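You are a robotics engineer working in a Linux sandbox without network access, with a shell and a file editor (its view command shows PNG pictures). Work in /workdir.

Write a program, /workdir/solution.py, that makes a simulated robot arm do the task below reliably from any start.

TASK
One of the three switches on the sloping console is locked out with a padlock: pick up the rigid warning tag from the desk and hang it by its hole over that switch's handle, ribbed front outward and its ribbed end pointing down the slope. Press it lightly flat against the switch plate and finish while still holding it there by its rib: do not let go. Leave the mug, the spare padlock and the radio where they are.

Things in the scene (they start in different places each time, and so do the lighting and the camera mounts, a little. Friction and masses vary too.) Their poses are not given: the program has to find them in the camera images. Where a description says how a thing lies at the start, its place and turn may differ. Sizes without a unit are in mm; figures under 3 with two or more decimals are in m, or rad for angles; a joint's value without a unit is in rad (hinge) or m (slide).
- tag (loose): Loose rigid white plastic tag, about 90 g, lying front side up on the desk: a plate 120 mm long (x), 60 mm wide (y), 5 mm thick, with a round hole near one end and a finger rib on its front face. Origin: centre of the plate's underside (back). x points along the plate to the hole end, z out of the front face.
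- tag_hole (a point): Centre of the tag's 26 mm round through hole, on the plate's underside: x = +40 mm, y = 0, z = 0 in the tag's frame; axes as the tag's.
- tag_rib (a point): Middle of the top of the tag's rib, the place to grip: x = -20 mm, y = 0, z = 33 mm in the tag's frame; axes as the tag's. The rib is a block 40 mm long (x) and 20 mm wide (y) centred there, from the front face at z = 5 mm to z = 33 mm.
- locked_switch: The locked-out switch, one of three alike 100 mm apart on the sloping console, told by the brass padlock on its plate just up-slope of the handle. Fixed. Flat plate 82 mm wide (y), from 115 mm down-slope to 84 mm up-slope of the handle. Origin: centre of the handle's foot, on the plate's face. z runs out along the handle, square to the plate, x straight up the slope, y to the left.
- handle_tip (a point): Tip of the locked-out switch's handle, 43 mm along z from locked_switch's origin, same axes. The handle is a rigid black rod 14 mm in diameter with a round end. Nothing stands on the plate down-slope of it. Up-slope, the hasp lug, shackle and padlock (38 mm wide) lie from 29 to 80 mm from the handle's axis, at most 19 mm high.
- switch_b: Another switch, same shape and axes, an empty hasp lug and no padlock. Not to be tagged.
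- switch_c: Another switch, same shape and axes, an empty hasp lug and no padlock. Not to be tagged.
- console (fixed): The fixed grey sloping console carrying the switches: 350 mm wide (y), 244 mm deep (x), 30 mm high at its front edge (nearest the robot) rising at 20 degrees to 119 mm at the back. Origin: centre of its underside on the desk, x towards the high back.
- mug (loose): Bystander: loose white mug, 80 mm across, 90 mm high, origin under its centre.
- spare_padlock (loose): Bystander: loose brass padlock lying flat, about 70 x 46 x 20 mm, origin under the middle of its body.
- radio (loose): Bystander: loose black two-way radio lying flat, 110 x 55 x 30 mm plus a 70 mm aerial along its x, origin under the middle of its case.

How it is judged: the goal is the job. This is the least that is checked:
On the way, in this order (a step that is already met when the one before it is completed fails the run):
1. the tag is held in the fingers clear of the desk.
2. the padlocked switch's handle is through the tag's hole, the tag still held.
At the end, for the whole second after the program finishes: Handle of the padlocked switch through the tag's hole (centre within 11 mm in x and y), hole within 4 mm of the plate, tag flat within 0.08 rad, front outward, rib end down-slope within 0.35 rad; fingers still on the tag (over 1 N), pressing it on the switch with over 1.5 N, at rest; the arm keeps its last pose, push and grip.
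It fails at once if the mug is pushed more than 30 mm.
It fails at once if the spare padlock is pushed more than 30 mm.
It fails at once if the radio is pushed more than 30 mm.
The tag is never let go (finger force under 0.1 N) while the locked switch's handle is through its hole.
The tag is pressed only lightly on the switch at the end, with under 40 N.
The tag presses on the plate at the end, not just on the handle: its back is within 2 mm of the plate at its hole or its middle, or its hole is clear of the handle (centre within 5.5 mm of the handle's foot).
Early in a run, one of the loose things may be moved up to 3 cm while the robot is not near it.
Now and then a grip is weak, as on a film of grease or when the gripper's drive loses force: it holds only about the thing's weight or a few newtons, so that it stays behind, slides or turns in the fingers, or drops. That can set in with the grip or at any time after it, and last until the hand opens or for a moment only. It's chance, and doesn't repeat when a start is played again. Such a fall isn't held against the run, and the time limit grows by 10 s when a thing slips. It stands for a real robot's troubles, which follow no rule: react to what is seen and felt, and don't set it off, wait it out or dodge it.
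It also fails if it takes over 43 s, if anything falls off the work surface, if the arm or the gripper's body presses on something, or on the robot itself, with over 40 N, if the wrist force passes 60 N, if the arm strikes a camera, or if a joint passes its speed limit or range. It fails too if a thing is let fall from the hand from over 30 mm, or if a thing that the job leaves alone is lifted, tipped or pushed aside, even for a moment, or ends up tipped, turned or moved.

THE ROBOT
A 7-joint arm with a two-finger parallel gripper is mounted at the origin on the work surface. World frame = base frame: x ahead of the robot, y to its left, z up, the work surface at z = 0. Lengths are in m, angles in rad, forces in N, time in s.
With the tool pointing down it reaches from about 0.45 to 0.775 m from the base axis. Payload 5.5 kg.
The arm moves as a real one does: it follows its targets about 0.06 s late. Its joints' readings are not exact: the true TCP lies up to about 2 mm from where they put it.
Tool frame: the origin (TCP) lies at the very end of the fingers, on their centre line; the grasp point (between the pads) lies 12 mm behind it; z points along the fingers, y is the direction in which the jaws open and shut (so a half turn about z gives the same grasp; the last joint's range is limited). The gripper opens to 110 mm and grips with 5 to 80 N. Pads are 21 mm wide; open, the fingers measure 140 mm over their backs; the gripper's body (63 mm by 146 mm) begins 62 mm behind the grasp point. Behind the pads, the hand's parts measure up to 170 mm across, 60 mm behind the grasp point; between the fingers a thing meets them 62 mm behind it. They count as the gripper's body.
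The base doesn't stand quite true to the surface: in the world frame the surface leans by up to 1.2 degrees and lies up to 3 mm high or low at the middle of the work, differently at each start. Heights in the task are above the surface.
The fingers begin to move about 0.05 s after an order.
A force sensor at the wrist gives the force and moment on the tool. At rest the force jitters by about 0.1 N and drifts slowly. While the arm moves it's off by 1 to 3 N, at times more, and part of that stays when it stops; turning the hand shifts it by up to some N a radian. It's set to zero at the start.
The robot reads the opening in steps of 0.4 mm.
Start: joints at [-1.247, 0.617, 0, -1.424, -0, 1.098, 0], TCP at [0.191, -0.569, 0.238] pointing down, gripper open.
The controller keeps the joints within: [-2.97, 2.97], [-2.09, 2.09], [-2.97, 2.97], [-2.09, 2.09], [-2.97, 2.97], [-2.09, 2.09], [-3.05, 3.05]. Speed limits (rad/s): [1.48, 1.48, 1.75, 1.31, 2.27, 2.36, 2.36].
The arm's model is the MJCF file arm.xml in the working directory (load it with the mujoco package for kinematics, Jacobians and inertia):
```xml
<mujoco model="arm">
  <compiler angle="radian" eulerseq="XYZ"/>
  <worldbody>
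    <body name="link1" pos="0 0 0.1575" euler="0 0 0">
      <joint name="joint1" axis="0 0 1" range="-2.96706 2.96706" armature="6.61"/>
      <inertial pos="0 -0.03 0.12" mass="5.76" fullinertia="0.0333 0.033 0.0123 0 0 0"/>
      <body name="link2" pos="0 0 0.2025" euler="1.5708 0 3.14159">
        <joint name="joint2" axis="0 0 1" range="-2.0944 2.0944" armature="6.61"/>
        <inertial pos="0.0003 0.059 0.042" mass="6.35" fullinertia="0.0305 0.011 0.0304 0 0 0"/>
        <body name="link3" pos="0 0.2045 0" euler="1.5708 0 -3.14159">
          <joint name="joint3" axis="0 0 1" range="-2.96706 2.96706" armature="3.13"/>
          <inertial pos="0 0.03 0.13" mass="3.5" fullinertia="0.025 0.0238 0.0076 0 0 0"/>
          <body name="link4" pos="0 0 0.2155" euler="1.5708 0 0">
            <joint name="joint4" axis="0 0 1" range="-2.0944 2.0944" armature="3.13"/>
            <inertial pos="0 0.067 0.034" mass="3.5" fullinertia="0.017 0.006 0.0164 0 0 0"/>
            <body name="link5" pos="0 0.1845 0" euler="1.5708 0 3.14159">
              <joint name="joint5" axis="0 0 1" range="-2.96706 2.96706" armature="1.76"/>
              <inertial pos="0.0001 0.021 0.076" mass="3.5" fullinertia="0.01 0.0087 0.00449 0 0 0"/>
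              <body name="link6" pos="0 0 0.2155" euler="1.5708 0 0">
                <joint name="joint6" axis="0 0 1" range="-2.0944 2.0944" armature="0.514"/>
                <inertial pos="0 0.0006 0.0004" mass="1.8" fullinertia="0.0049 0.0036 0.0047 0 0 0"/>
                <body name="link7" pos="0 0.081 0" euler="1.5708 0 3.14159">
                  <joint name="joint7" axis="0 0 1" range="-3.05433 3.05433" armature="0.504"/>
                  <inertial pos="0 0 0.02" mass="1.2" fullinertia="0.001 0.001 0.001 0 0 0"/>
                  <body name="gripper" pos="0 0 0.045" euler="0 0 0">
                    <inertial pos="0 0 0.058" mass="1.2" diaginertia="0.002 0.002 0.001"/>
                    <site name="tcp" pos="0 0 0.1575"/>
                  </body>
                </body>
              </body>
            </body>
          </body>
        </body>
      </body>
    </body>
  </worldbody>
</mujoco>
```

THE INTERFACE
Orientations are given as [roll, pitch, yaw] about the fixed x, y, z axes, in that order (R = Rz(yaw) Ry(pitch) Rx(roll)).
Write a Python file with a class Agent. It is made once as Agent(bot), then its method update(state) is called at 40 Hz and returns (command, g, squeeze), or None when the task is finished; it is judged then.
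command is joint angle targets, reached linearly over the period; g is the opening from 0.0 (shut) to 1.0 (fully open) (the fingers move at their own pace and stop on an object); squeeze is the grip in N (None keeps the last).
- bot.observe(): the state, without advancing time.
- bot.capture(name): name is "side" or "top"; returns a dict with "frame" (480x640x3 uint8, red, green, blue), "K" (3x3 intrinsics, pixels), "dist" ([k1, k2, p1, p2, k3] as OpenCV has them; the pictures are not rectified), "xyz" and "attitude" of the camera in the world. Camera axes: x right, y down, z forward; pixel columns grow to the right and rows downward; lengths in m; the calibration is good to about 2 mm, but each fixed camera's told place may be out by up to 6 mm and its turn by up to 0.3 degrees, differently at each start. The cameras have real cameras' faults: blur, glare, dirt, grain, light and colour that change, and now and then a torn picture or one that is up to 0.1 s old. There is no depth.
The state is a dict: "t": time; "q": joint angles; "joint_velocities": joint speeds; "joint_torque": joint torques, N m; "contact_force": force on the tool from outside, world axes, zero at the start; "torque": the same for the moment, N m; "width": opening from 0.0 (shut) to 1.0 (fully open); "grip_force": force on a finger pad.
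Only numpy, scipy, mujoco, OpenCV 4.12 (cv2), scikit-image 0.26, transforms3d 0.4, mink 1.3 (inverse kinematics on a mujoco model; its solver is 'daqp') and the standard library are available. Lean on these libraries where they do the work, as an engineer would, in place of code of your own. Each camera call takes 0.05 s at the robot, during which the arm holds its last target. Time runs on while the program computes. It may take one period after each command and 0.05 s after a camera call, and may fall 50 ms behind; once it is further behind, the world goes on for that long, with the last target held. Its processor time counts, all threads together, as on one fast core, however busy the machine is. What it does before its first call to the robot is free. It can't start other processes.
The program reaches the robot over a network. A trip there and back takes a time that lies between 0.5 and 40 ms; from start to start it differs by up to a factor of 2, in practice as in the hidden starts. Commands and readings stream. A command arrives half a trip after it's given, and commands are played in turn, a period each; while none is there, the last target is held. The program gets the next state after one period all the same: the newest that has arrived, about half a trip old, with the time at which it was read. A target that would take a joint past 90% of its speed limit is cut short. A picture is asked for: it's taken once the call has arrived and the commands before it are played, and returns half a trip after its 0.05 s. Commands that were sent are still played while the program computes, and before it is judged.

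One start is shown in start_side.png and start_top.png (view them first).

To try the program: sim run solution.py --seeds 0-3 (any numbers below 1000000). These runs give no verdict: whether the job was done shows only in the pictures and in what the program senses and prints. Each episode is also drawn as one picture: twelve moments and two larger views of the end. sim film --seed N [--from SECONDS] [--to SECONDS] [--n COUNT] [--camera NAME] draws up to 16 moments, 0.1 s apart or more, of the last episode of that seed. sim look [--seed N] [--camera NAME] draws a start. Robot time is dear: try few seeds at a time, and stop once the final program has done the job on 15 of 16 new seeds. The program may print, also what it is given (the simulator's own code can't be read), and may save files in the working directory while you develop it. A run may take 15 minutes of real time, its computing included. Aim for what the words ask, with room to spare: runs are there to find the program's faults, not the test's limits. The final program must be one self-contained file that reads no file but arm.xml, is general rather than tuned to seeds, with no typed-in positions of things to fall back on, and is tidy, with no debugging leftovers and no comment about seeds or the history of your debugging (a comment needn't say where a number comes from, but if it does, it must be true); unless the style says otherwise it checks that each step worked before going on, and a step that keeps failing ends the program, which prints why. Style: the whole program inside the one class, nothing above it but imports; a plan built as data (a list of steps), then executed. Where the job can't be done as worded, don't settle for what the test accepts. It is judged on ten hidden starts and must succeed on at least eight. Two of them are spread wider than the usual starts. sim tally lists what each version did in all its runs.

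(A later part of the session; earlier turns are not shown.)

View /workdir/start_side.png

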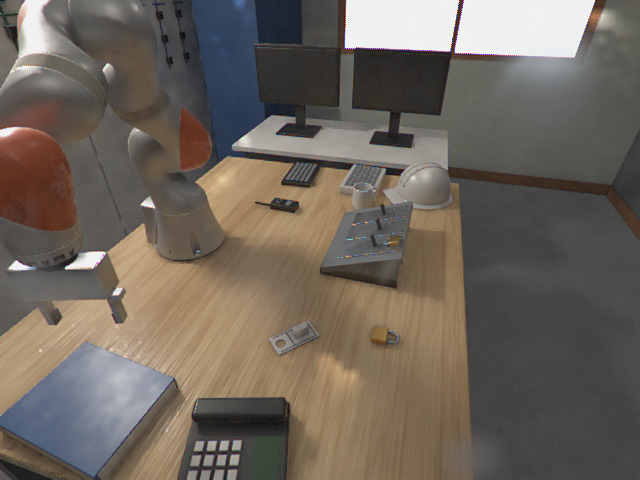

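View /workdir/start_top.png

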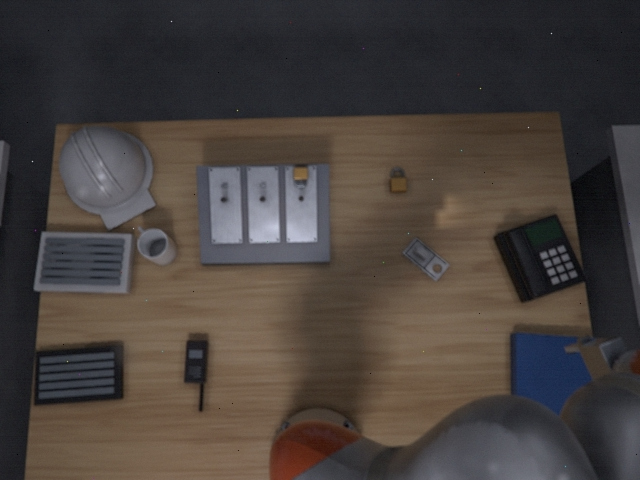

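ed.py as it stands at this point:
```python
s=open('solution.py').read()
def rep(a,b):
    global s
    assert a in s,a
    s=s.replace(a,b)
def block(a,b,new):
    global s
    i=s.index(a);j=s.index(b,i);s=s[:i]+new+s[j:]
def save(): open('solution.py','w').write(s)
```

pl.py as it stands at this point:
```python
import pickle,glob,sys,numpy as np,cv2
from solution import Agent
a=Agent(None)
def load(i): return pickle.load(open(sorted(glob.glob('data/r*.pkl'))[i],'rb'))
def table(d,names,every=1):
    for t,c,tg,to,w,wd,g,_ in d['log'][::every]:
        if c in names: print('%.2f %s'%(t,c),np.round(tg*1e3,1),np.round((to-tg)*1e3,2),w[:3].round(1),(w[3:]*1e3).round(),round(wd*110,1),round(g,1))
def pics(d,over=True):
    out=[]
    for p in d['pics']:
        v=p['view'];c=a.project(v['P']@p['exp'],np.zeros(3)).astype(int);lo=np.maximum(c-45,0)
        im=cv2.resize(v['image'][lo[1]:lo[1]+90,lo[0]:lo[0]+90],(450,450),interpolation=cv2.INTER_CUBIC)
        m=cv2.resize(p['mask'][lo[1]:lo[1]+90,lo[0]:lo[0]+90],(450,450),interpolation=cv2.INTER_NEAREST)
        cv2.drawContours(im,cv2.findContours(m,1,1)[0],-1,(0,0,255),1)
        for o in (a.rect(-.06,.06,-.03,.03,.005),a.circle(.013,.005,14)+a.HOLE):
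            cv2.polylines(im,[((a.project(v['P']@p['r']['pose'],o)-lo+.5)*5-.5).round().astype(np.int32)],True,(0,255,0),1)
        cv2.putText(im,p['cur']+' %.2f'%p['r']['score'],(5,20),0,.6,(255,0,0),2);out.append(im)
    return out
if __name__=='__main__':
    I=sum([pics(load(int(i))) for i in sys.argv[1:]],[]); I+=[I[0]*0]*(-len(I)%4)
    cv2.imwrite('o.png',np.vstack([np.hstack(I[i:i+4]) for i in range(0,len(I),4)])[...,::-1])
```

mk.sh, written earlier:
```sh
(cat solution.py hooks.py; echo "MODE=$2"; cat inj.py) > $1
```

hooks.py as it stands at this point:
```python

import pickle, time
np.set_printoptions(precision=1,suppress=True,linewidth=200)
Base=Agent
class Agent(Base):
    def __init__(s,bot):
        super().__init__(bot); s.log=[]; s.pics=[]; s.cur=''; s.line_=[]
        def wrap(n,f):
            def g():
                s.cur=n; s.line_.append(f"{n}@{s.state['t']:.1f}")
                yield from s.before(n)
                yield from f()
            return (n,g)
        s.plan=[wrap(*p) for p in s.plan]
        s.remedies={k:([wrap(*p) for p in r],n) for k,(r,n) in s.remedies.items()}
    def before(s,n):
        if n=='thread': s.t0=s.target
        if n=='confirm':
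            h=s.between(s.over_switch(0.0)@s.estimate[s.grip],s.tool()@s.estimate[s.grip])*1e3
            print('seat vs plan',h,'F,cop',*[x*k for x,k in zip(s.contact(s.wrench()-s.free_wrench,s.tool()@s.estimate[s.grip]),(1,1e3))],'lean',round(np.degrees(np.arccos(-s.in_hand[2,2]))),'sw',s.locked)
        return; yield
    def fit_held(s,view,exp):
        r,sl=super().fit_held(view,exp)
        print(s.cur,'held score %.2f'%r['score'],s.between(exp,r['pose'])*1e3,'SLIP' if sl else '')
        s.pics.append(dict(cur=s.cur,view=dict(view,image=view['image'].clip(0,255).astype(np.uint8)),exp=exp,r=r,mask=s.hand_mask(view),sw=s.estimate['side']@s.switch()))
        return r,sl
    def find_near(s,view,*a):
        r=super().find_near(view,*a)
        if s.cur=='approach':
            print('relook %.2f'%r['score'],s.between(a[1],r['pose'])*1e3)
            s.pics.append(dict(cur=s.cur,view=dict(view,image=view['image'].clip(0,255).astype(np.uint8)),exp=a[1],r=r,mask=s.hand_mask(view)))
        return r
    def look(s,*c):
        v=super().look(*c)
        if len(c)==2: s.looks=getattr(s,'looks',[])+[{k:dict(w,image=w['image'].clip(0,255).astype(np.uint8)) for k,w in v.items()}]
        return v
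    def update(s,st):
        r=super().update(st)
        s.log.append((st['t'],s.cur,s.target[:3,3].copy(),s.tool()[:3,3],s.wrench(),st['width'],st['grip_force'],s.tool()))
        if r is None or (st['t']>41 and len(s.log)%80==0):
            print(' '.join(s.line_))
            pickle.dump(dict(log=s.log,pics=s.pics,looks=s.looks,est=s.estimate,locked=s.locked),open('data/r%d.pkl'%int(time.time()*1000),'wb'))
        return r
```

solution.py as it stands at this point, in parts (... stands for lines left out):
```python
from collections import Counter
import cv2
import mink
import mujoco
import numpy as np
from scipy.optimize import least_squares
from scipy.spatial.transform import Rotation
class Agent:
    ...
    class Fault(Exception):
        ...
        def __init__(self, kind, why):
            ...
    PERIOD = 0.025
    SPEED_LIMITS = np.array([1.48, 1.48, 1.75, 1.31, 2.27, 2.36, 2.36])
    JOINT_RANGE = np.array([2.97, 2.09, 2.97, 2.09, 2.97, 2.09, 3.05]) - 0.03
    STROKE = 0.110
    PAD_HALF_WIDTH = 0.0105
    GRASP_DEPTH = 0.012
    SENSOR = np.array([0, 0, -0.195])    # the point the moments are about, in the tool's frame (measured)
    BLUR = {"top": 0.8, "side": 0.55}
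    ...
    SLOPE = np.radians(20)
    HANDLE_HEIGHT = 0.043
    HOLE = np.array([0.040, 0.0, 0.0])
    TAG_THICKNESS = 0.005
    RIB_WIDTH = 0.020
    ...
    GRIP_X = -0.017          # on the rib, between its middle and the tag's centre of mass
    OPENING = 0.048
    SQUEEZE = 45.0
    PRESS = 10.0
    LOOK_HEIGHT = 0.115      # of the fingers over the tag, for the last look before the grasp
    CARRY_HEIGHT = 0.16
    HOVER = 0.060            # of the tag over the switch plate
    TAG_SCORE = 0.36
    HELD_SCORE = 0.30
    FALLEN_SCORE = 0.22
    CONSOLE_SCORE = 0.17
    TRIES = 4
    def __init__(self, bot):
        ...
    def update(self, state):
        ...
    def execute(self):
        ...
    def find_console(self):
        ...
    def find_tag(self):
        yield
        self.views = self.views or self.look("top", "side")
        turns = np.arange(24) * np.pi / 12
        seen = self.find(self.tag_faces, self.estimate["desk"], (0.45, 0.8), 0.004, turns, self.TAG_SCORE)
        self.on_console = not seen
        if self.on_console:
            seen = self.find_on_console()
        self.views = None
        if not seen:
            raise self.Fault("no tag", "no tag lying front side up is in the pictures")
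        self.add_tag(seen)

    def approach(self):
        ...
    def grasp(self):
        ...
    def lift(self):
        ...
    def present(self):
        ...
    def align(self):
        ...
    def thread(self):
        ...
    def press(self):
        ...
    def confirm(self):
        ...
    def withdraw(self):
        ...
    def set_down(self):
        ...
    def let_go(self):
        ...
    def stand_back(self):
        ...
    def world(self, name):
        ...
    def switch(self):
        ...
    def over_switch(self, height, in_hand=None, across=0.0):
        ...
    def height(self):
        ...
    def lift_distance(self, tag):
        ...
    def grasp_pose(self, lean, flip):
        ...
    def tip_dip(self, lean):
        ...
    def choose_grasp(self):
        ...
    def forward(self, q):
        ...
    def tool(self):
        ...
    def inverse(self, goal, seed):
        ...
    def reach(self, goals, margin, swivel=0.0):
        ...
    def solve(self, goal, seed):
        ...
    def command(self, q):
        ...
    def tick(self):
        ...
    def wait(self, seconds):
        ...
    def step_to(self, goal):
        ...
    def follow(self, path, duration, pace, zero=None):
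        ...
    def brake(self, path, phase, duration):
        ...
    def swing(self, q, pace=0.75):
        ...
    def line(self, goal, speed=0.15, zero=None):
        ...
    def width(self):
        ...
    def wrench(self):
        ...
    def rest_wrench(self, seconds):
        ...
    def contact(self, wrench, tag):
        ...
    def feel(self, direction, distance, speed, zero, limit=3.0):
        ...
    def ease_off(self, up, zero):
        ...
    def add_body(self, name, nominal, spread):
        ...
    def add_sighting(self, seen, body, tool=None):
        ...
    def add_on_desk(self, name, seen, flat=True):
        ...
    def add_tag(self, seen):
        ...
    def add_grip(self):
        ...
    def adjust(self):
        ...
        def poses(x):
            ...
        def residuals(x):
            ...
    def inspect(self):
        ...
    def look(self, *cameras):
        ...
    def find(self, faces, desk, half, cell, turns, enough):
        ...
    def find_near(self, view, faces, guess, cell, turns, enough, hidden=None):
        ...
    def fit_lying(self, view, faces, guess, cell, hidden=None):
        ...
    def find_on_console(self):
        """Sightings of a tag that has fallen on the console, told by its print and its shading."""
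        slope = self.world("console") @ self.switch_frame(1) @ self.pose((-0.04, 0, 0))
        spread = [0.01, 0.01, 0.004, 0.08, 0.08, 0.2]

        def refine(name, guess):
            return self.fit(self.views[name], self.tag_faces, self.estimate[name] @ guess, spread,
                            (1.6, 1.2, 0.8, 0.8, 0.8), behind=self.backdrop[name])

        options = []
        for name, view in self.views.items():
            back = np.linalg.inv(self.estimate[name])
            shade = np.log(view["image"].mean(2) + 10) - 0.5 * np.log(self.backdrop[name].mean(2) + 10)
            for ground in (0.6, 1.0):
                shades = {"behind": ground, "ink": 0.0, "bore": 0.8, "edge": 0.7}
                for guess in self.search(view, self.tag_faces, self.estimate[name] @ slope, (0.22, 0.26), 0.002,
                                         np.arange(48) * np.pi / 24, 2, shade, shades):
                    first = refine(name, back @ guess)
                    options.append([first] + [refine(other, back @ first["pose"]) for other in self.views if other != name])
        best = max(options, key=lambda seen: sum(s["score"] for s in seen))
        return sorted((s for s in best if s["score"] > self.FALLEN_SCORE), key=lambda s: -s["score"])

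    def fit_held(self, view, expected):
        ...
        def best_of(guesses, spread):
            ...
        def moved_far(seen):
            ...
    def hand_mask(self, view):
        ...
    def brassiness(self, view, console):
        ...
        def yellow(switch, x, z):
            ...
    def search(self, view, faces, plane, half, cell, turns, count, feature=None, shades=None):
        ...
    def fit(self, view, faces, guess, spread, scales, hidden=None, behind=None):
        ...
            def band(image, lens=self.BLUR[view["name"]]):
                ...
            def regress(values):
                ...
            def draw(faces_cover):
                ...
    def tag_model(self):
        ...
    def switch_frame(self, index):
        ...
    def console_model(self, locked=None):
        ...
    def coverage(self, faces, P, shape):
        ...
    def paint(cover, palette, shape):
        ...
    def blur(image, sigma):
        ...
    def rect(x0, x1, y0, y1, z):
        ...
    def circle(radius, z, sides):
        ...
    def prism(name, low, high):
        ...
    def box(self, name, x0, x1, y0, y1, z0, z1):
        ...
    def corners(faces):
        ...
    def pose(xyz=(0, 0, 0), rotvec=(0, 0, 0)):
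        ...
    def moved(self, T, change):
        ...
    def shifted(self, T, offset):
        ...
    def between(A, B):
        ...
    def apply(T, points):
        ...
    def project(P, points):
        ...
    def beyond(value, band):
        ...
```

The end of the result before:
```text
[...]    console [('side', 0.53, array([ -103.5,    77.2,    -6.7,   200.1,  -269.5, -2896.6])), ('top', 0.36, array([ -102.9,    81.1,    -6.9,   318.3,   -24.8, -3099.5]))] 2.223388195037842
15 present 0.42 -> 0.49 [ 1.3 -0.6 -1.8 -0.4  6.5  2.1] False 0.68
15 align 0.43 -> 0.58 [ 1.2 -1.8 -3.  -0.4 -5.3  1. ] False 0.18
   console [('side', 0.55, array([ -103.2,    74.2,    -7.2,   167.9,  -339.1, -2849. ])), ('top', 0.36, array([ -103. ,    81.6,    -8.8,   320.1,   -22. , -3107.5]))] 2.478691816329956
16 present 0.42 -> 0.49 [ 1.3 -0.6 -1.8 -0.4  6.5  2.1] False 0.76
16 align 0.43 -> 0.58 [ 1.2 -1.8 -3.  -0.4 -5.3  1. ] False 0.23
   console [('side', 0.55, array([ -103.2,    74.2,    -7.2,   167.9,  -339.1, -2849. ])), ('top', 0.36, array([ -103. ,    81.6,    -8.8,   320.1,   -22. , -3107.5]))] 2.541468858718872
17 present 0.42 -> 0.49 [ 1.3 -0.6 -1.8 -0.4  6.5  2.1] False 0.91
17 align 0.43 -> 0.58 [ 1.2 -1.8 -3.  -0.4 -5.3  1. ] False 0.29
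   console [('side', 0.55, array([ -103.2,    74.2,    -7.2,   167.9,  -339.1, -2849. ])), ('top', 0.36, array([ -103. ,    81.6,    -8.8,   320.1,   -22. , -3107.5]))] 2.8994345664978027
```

```bash
cd /workdir; python3 - <<'E'
from ed import *
rep('''        self.on_console = not seen
        if self.on_console:
            seen = self.find_on_console()
''','''        self.on_console = False
        if self.grips and len(seen) < 2:
            fallen = self.find_on_console()
            if sum(s["score"] for s in fallen) > sum(s["score"] for s in seen):
                seen, self.on_console = fallen, True
''')
rep("[0.01, 0.01, 0.004, 0.08, 0.08, 0.2]","[0.01, 0.01, 0.005, 0.12, 0.12, 0.2]")
save()
E
sed -i "s/if r is None or (st\['t'\]>41 and len(s.log)%80==0):/if r is None or (st['t']>42.5 and not hasattr(s,'dumped')):\n            s.dumped=1/" hooks.py
sh mk.sh d1.py "('drop','present',12,1,20.6)"; sh mk.sh d2.py "('aim',-0.013,-0.009)"; sh mk.sh d3.py "('drop','align',45,8,30)"; sh mk.sh d4.py "('drop','thread',5,8,30)";  sh mk.sh d5.py "('drop','align',40,1,20.6)"
for p in "d1.py 11" "d2.py 8" "d3.py 9" "d4.py 10" "d5.py 12"; do set -- $p; sim run $1 --seeds $2; done
```

```text
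seed 11: ran (22.22 s, 2.26 s of it while the program computed)
  peaks (forces smoothed over 0.04 s; joint_speed as a share of its limit): {'wrist_N': 11.53, 'joint_speed': 0.75}
  printed:
    relook 0.57 [ -0.1   0.1  -0.   -0.   -0.  -10.9]
    present held score 0.43 [-8.8 -0.3 -4.7  4.9  1.8 -0.6] 
    align held score 0.41 [-0.7 -2.4 -0.   4.6 -1.4 -0.2] 
    seat vs plan [-0.  -0.   0.9 -0.1  1.9  0. ] F,cop [ 0.5 -1.4 10. ] [-37.8  27.5] lean 15 sw 2
    confirm held score 0.18 [ 0.1 -0.8 -0.4  0.5 -2.3 -0.1] 
    20.9 s: the tag hangs on the locked switch and is held against its plate
    find console@0.0 find tag@0.0 approach@1.2 grasp@3.2 lift@8.4 present@9.7 align@12.3 thread@14.5 press@16.8 confirm@20.1
seed 11 drawn, picture: /workdir/pics/film_34_11.png
1 run
seed 8: ran (25.27 s, 2.21 s of it while the program computed)
  peaks (forces smoothed over 0.04 s; joint_speed as a share of its limit): {'wrist_N': 9.25, 'joint_speed': 0.75}
  printed:
    relook 0.52 [ -4.   15.1  -0.    0.    0.  -13.5]
    present held score 0.45 [-10.2  -2.5  -1.7   2.6   7.7   0.5] 
    align held score 0.35 [-0.  -1.3 -0.4 -0.4 -1.5 -0.5] 
    contact [-1.6 -0.   6.7] [51.   9.3] h 40.23063884184008
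    seat vs plan [-3.6 -1.  -1.  -0.  16.1  0. ] F,cop [ 0.5 -0.8 10.2] [-32.7  15.3] lean 20 sw 1
    confirm held score 0.25 [-0.2 -0.2 -0.6  0.6 -2.7  0.1] 
    24.0 s: the tag hangs on the locked switch and is held against its plate
    find console@0.0 find tag@0.0 approach@1.1 grasp@3.0 lift@7.3 present@8.6 align@11.4 thread@13.9 press@18.2 confirm@23.1
seed 8 drawn, picture: /workdir/pics/film_35_8.png
1 run
seed 9: stopped at 43.00 s: out of time (43.0 s, 3.7 s of it while the program computed)
  peaks (forces smoothed over 0.04 s; joint_speed as a share of its limit): {'wrist_N': 28.09, 'joint_speed': 0.75}
  printed:
    relook 0.57 [-0.4  0.4 -0.  -0.  -0.  -0.9]
    present held score 0.59 [ 4.1 -0.9  2.7  0.   2.7 -3.3] 
    11.4 s, align: the tag has left the fingers
    22.7 s, grasp: the fingers shut to 0 mm, not on the rib
    present held score 0.57 [ 1.2  1.   0.6  1.9  1.9 -1.9] 
    align held score 0.49 [ 0.1  1.   0.1 -0.1  0.   0.1] 
    find console@0.0 find tag@0.0 approach@0.9 grasp@2.0 lift@6.1 present@7.3 align@9.7 let go@11.4 stand back@11.9 find tag@14.1 approach@14.1 grasp@18.9 let go@22.7 stand back@23.6 find tag@26.6 approach@26.6 grasp@30.0 lift@33.9 present@34.6 align@35.9 thread@36.7 press@39.0
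    seat vs plan [ 0.1  0.1 -0.6  0.2 -1.8  0.1] F,cop [-2.1 -0.2 10.3] [19.4 22.9] lean 0 sw 0
    confirm held score 0.29 [ 0.3 -0.4  1.   0.2 -2.3  1.6] 
seed 9 drawn, picture: /workdir/pics/film_36_9.png
1 run
seed 10: stopped at 37.22 s: the force at the wrist passed 60 N (37.22 s, 3.54 s of it while the program computed)
  peaks (forces smoothed over 0.04 s; joint_speed as a share of its limit): {'wrist_N': 64.56, 'joint_speed': 0.75}
  printed:
    relook 0.58 [-0.2  0.2 -0.   0.  -0.  -0.3]
    present held score 0.50 [-8.1  2.   4.7 -0.   2.1 -0.5] 
    align held score 0.42 [ 0.3 -0.2  2.7  1.1  3.1 -0.9] 
    14.8 s, thread: the tag has left the fingers
    25.5 s, lift: the tag has left the fingers
    37.0 s, grasp: the fingers shut to 0 mm, not on the rib
seed 10 drawn, picture: /workdir/pics/film_37_10.png
1 run
seed 12: ran (20.71 s, 1.52 s of it while the program computed)
  peaks (forces smoothed over 0.04 s; joint_speed as a share of its limit): {'wrist_N': 12.82, 'joint_speed': 0.74}
  printed:
    relook 0.67 [ 0.2 -0.1  0.   0.  -0.   0.4]
    present held score 0.68 [ 2.1 -0.3  4.8  8.6 -0.5 -0.2] 
    align held score 0.48 [-0.7 -0.7 -1.1  0.3  1.4 -0.5] 
    seat vs plan [ 0.1  0.2  1.3  0.2 -4.5  0. ] F,cop [-1.5 -1.4 10.8] [ 9.9 24.6] lean 5 sw 0
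    confirm held score 0.49 [-0.1 -0.3 -1.2 -0.3 -4.1 -0.6] 
    19.4 s: the tag hangs on the locked switch and is held against its plate
    find console@0.0 find tag@0.0 approach@1.2 grasp@2.6 lift@6.8 present@8.0 align@10.4 thread@13.1 press@15.4 confirm@18.8
seed 12 drawn, picture: /workdir/pics/film_38_12.png
1 run
```

```bash
cd /workdir; sim film --seed 10 --from 14 --to 37.2 --n 16 --camera side;  python3 -c "
from pl import *
np.set_printoptions(suppress=True,linewidth=200,precision=1)
d=load(-2); print(d['log'][-1][0]); d['log']=[l for l in d['log'] if 18.8<l[0]<23.5 or 31<l[0]<34]; table(d,['grasp','let go'],4)
I=[]
for l in d['looks']:
  for k,v in l.items():
    c=a.project(v['P']@d['est'][k]@d['est']['desk']@d['est']['console'],np.array([0,-.05,.07])).astype(int)
    I.append(cv2.resize(v['image'][c[1]-60:c[1]+60,c[0]-60:c[0]+60],(480,480),interpolation=cv2.INTER_CUBIC))
cv2.imwrite('o.png',np.hstack([np.vstack(I[i:i+2]) for i in range(0,len(I),2)])[...,::-1])
for k,T in d['est'].items():
  if 'tag' in k: print(k,a.between(d['est']['console']@a.switch_frame(2),T)*1e3)
"
```

View /workdir/o.png

View /workdir/pics/film_37_10.png

```text
picture: /workdir/pics/part_0_10.png
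42.525
18.93 grasp [462.8 189.6 118. ] [-0.5 -0.3  0.6] [-1.3  1.1 -0.3] [ 814. 1067.   26.] 47.9 0.0
19.02 grasp [467.6 189.2 113.4] [-4.7  0.6  4.4] [-2.  -0.4  0.8] [ 751. 1044.  -56.] 47.9 0.0
19.12 grasp [476.1 188.4 105.2] [-8.2  0.9  7.9] [-1.6 -0.5 -0.1] [ 752. 1051.  -48.] 47.9 0.0
19.23 grasp [486.4 187.4  95.3] [-9.8  1.1  9.6] [-2.1 -0.9  0. ] [ 771. 1051.  -23.] 47.9 0.0
19.32 grasp [496.  186.4  86. ] [-9.2  1.   9. ] [-0.2  0.5  0.1] [ 784. 1055.   -2.] 47.9 0.0
19.43 grasp [502.8 185.8  79.4] [-6.5  0.6  6.3] [ 0.1  0.2 -0.8] [ 812. 1063.    9.] 47.9 0.0
19.52 grasp [505.3 185.5  77. ] [-2.3  0.2  2.3] [ 0.9 -0.  -1.8] [ 817. 1077.   33.] 47.9 0.0
19.62 grasp [505.3 185.5  77. ] [ 0.  -0.2 -0. ] [-0.3 -0.2 -0.8] [ 805. 1055.    5.] 47.9 0.0
19.73 grasp [505.3 185.5  77. ] [ 0.  -0.1 -0.1] [-0.6  0.  -0.1] [ 788. 1043.    2.] 47.9 0.0
19.82 grasp [506.  185.5  76.3] [-0.8  0.1  0.7] [-0.6 -0.  -0.1] [ 763. 1049.  -15.] 47.9 0.0
19.93 grasp [509.2 185.2  73.3] [-3.   0.3  2.9] [-1.3 -0.3  0.2] [ 769. 1041.  -32.] 47.9 0.0
20.02 grasp [514.  184.7  68.6] [-4.7  0.5  4.5] [-0.6 -0.2 -0.5] [ 765. 1049.  -22.] 47.9 0.0
20.12 grasp [519.5 184.2  63.3] [-5.3  0.6  5.1] [-0.4  0.4 -0.8] [ 774. 1050.  -14.] 47.9 0.0
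20.23 grasp [524.4 183.7  58.6] [-4.7  0.5  4.5] [-0.2 -0.2 -0.6] [ 788. 1060.   -1.] 47.9 0.0
20.32 grasp [527.5 183.4  55.6] [-3.   0.3  2.9] [ 0.   0.2 -1. ] [ 801. 1063.   11.] 47.9 0.0
20.43 grasp [528.2 183.3  54.8] [-0.7  0.   0.7] [ 0.2  0.2 -0.8] [ 800. 1058.   22.] 47.9 0.0
20.52 grasp [528.2 183.3  54.8] [ 0.  -0.1 -0.1] [-0.7 -0.5 -0.4] [ 791. 1055.   -8.] 44.9 0.0
20.62 grasp [528.2 183.3  54.8] [ 0. -0. -0.] [-0.6 -0.3 -0.2] [ 781. 1049.  -10.] 27.9 0.0
20.73 grasp [528.2 183.3  54.8] [-0. -0. -0.] [-0.8 -0.2 -0.3] [ 788. 1043.  -10.] 25.3 0.0
20.82 grasp [528.2 183.3  54.8] [-0. -0. -0.] [-0.7 -0.4 -0.3] [ 785. 1053.   -4.] 24.9 0.0
20.93 grasp [528.5 183.3  54.6] [-0.2  0.   0.2] [-0.7 -0.3 -0.2] [ 786. 1043.   -2.] 24.9 0.0
21.02 grasp [529.  183.2  54.1] [-0.5  0.1  0.5] [-0.6 -0.4 -0.4] [ 785. 1050.   -0.] 24.9 0.0
21.12 grasp [529.5 183.2  53.6] [-0.5  0.1  0.5] [-0.7 -0.2 -0.6] [ 781. 1051.   -2.] 24.9 0.0
21.23 grasp [530.  183.1  53.1] [-0.5  0.1  0.5] [-0.7 -0.  -1. ] [ 779. 1047.   -9.] 24.9 0.0
21.32 grasp [530.5 183.1  52.7] [-0.5  0.1  0.5] [-0.6 -0.3 -0.7] [ 787. 1049.   -7.] 24.9 0.0
21.43 grasp [531.  183.   52.2] [-0.5  0.1  0.5] [-0.8 -0.1 -0.4] [ 778. 1051.   -9.] 24.9 0.0
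21.52 grasp [531.5 183.   51.7] [-0.5  0.   0.5] [-0.8  0.1 -0.6] [ 773. 1054.  -14.] 24.9 0.0
21.62 grasp [532.  182.9  51.2] [-0.5  0.1  0.5] [-1.   0.2 -0.4] [ 757. 1067.  -38.] 24.9 0.2
21.73 grasp [531.9 183.   51.3] [ 0.1 -0.  -0.1] [-6.   1.2  3.4] [ 435. 1182. -495.] 24.9 3.1
21.82 grasp [531.9 183.   51.4] [-0.1  0.1 -0. ] [-4.2  0.8  2.2] [ 589. 1122. -288.] 24.9 1.8
21.93 grasp [531.8 183.   51.4] [-0.  0. -0.] [-3.9  1.   1.8] [ 621. 1129. -260.] 24.9 1.7
22.02 grasp [531.8 183.   51.4] [-0.  0. -0.] [-3.4  0.8  1.5] [ 645. 1122. -210.] 24.9 1.4
22.12 grasp [531.7 183.   51.5] [-0.  0. -0.] [-2.8  0.7  1. ] [ 682. 1107. -172.] 24.9 1.2
22.23 grasp [531.7 183.   51.5] [-0.  0. -0.] [-2.5  0.7  0.7] [ 701. 1106. -141.] 24.9 0.9
22.32 grasp [531.7 183.   51.5] [-0.  0. -0.] [-0.7  0.1 -0.7] [ 782. 1045.    3.] 21.9 0.0
22.43 grasp [531.7 183.   51.5] [-0.  0.  0.] [-0.7  0.1 -0.7] [ 782. 1048.   -9.] 3.4 0.0
22.52 grasp [531.7 183.   51.5] [ 0. -0.  0.] [-0.6  0.1 -0.6] [ 770. 1050.   -1.] 0.4 0.0
22.62 grasp [531.7 183.   51.5] [ 0. -0.  0.] [-0.7  0.2 -0.6] [ 781. 1050.   -5.] 0.4 0.0
22.73 let go [531.7 183.   51.5] [-0.  0. -0.] [-0.6  0.1 -0.6] [ 775. 1059.   -0.] 0.4 0.0
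22.82 let go [531.7 183.   51.5] [ 0. -0.  0.] [-0.7  0.1 -0.5] [ 779. 1051.  -10.] 17.4 0.0
22.93 let go [531.7 183.   51.5] [0.9 0.1 1.6] [-2.1  5.6 26.9] [-1598. -2324.   582.] 43.4 10.4
23.02 let go [531.7 183.   56. ] [ 0.7  0.  -3. ] [-1.5  5.2 25.5] [-1501. -2189.   557.] 47.2 10.0
23.12 let go [531.7 183.   74.5] [  0.   -0.  -17.7] [-0.6 -0.9 -4.6] [ 935. 1251.   -2.] 47.9 0.0
23.23 let go [531.7 183.  102.1] [ -0.2  -0.1 -26.9] [-1.3 -0.1 -3.2] [ 863. 1141.    2.] 47.9 0.0
23.32 let go [531.7 183.  130.7] [ -0.1  -0.1 -27.7] [-0.6 -0.6 -1.6] [ 792. 1055.  -12.] 47.9 0.0
23.43 let go [531.7 183.  152.1] [  0.1   0.  -20.5] [-1.1 -0.7  1.3] [721. 970. -31.] 47.9 0.0
31.05 grasp [623.6  35.2 103.4] [-1.8 -0.2  5.3] [-0.3  0.3  0.4] [-51. 504. -10.] 47.9 0.0
31.15 grasp [626.1  35.5  96.4] [-2.3 -0.3  6.8] [-0.8 -0.2  0.5] [-45. 491.  -7.] 47.9 0.0
31.25 grasp [628.6  35.8  89.4] [-2.4 -0.3  6.8] [-0.3  0.2 -0.2] [-53. 492.  -1.] 47.9 0.0
31.35 grasp [630.6  36.   84. ] [-1.9 -0.2  5.2] [-0.6  0.1 -0.2] [-48. 486.  -7.] 47.9 0.0
31.45 grasp [631.5  36.1  81.4] [-0.9 -0.1  2.4] [-0.5 -0.1 -0.3] [-59. 474. -14.] 47.9 0.0
31.55 grasp [631.5  36.1  81.3] [-0.1 -0.   0. ] [-0.3 -0.1 -0.8] [-54. 488. -15.] 47.9 0.0
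31.65 grasp [631.5  36.1  81.3] [-0.  -0.  -0.1] [-0.4 -0.1 -0.1] [-58. 487.  -8.] 33.2 0.0
31.75 grasp [631.5  36.1  81.3] [-0. -0. -0.] [-0.5 -0.1 -0.1] [-50. 496. -17.] 26.0 0.0
31.85 grasp [631.5  36.1  81.3] [-0.  0. -0.] [-0.4 -0.2 -0.3] [-54. 494. -17.] 25.3 0.0
31.95 grasp [631.5  36.1  81.3] [-0.  0. -0.] [-0.4 -0.2 -0.2] [-50. 492. -18.] 24.9 0.0
32.05 grasp [631.7  36.1  80.7] [-0.2 -0.   0.6] [-0.4 -0.2  0.1] [-47. 490. -13.] 24.9 0.0
32.15 grasp [632.   36.2  80. ] [-0.2 -0.   0.7] [-0.3  0.1 -0.1] [-53. 495. -14.] 24.9 0.0
32.25 grasp [632.2  36.2  79.4] [-0.2 -0.   0.6] [-0.4  0.  -0.3] [-51. 492. -11.] 24.9 0.0
32.35 grasp [632.4  36.2  78.7] [-0.2 -0.   0.6] [-0.4  0.  -0.3] [-52. 491.  -4.] 24.9 0.0
32.45 grasp [632.7  36.2  78. ] [-0.2 -0.   0.6] [-0.4 -0.  -0. ] [-51. 486. -15.] 24.9 0.0
32.55 grasp [632.9  36.3  77.4] [-0.2 -0.   0.6] [-0.4  0.  -0. ] [-57. 491.  -5.] 24.9 0.0
32.65 grasp [633.1  36.3  76.7] [-0.2 -0.   0.6] [-0.4 -0.1 -0.1] [-53. 489. -19.] 24.9 0.0
32.75 grasp [633.4  36.3  76.1] [-0.2 -0.   0.6] [-0.3 -0.2 -0.1] [-51. 489. -11.] 24.9 0.0
32.85 grasp [633.6  36.3  75.4] [-0.2 -0.   0.6] [ 0.1 -0.2 -0.1] [-60. 499. -14.] 24.9 0.0
32.95 grasp [633.8  36.4  74.7] [-0.2 -0.   0.6] [-0.3 -0.3 -0.1] [-46. 489.  -6.] 24.9 0.0
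33.05 grasp [634.1  36.4  74.1] [-0.2 -0.   0.6] [-0.2 -0.3 -0.1] [-54. 487. -17.] 24.9 0.0
33.15 grasp [634.1  36.4  73.9] [-0.1 -0.   0.1] [-3.2 -0.8  6.3] [-167.  693.  -59.] 24.9 3.9
33.25 grasp [634.1  36.4  73.9] [-0.  -0.   0.1] [-4.8 -0.7  6.9] [-168.  986.  -80.] 24.9 4.1
33.35 grasp [634.1  36.4  74. ] [ 0. -0.  0.] [-4.5 -0.8  6.9] [-196.  926.  -63.] 24.9 4.1
33.45 grasp [634.1  36.4  74.1] [ 0. -0.  0.] [-1.7 -0.8  2.3] [-118.  656.  -37.] 24.9 1.5
33.55 grasp [634.1  36.4  74.1] [-0. -0.  0.] [-0.9 -0.6  0.7] [-91. 561. -22.] 24.9 0.6
33.65 grasp [634.1  36.4  74.1] [-0.  -0.   0.1] [-2.6 -0.8  3.8] [-207.  762.  -83.] 19.6 44.7
33.75 grasp [634.1  36.4  74.1] [-0.  -0.   0.1] [-2.5 -0.8  3.9] [-211.  747.  -89.] 19.6 44.7
33.85 grasp [634.1  36.4  74.1] [-0.  -0.   0.1] [-2.5 -0.7  3.9] [-210.  755.  -84.] 19.6 44.7
tag 4 [ -317.   -404.3    17.5  -276.9   272.2 -1570.1]
tag 6 [-143.3  206.4   -5.9 -519.9 -183.5 1770.1]
tag 7 [ -42.2   21.    -0.     3.7   -8.1 -482.5]
```

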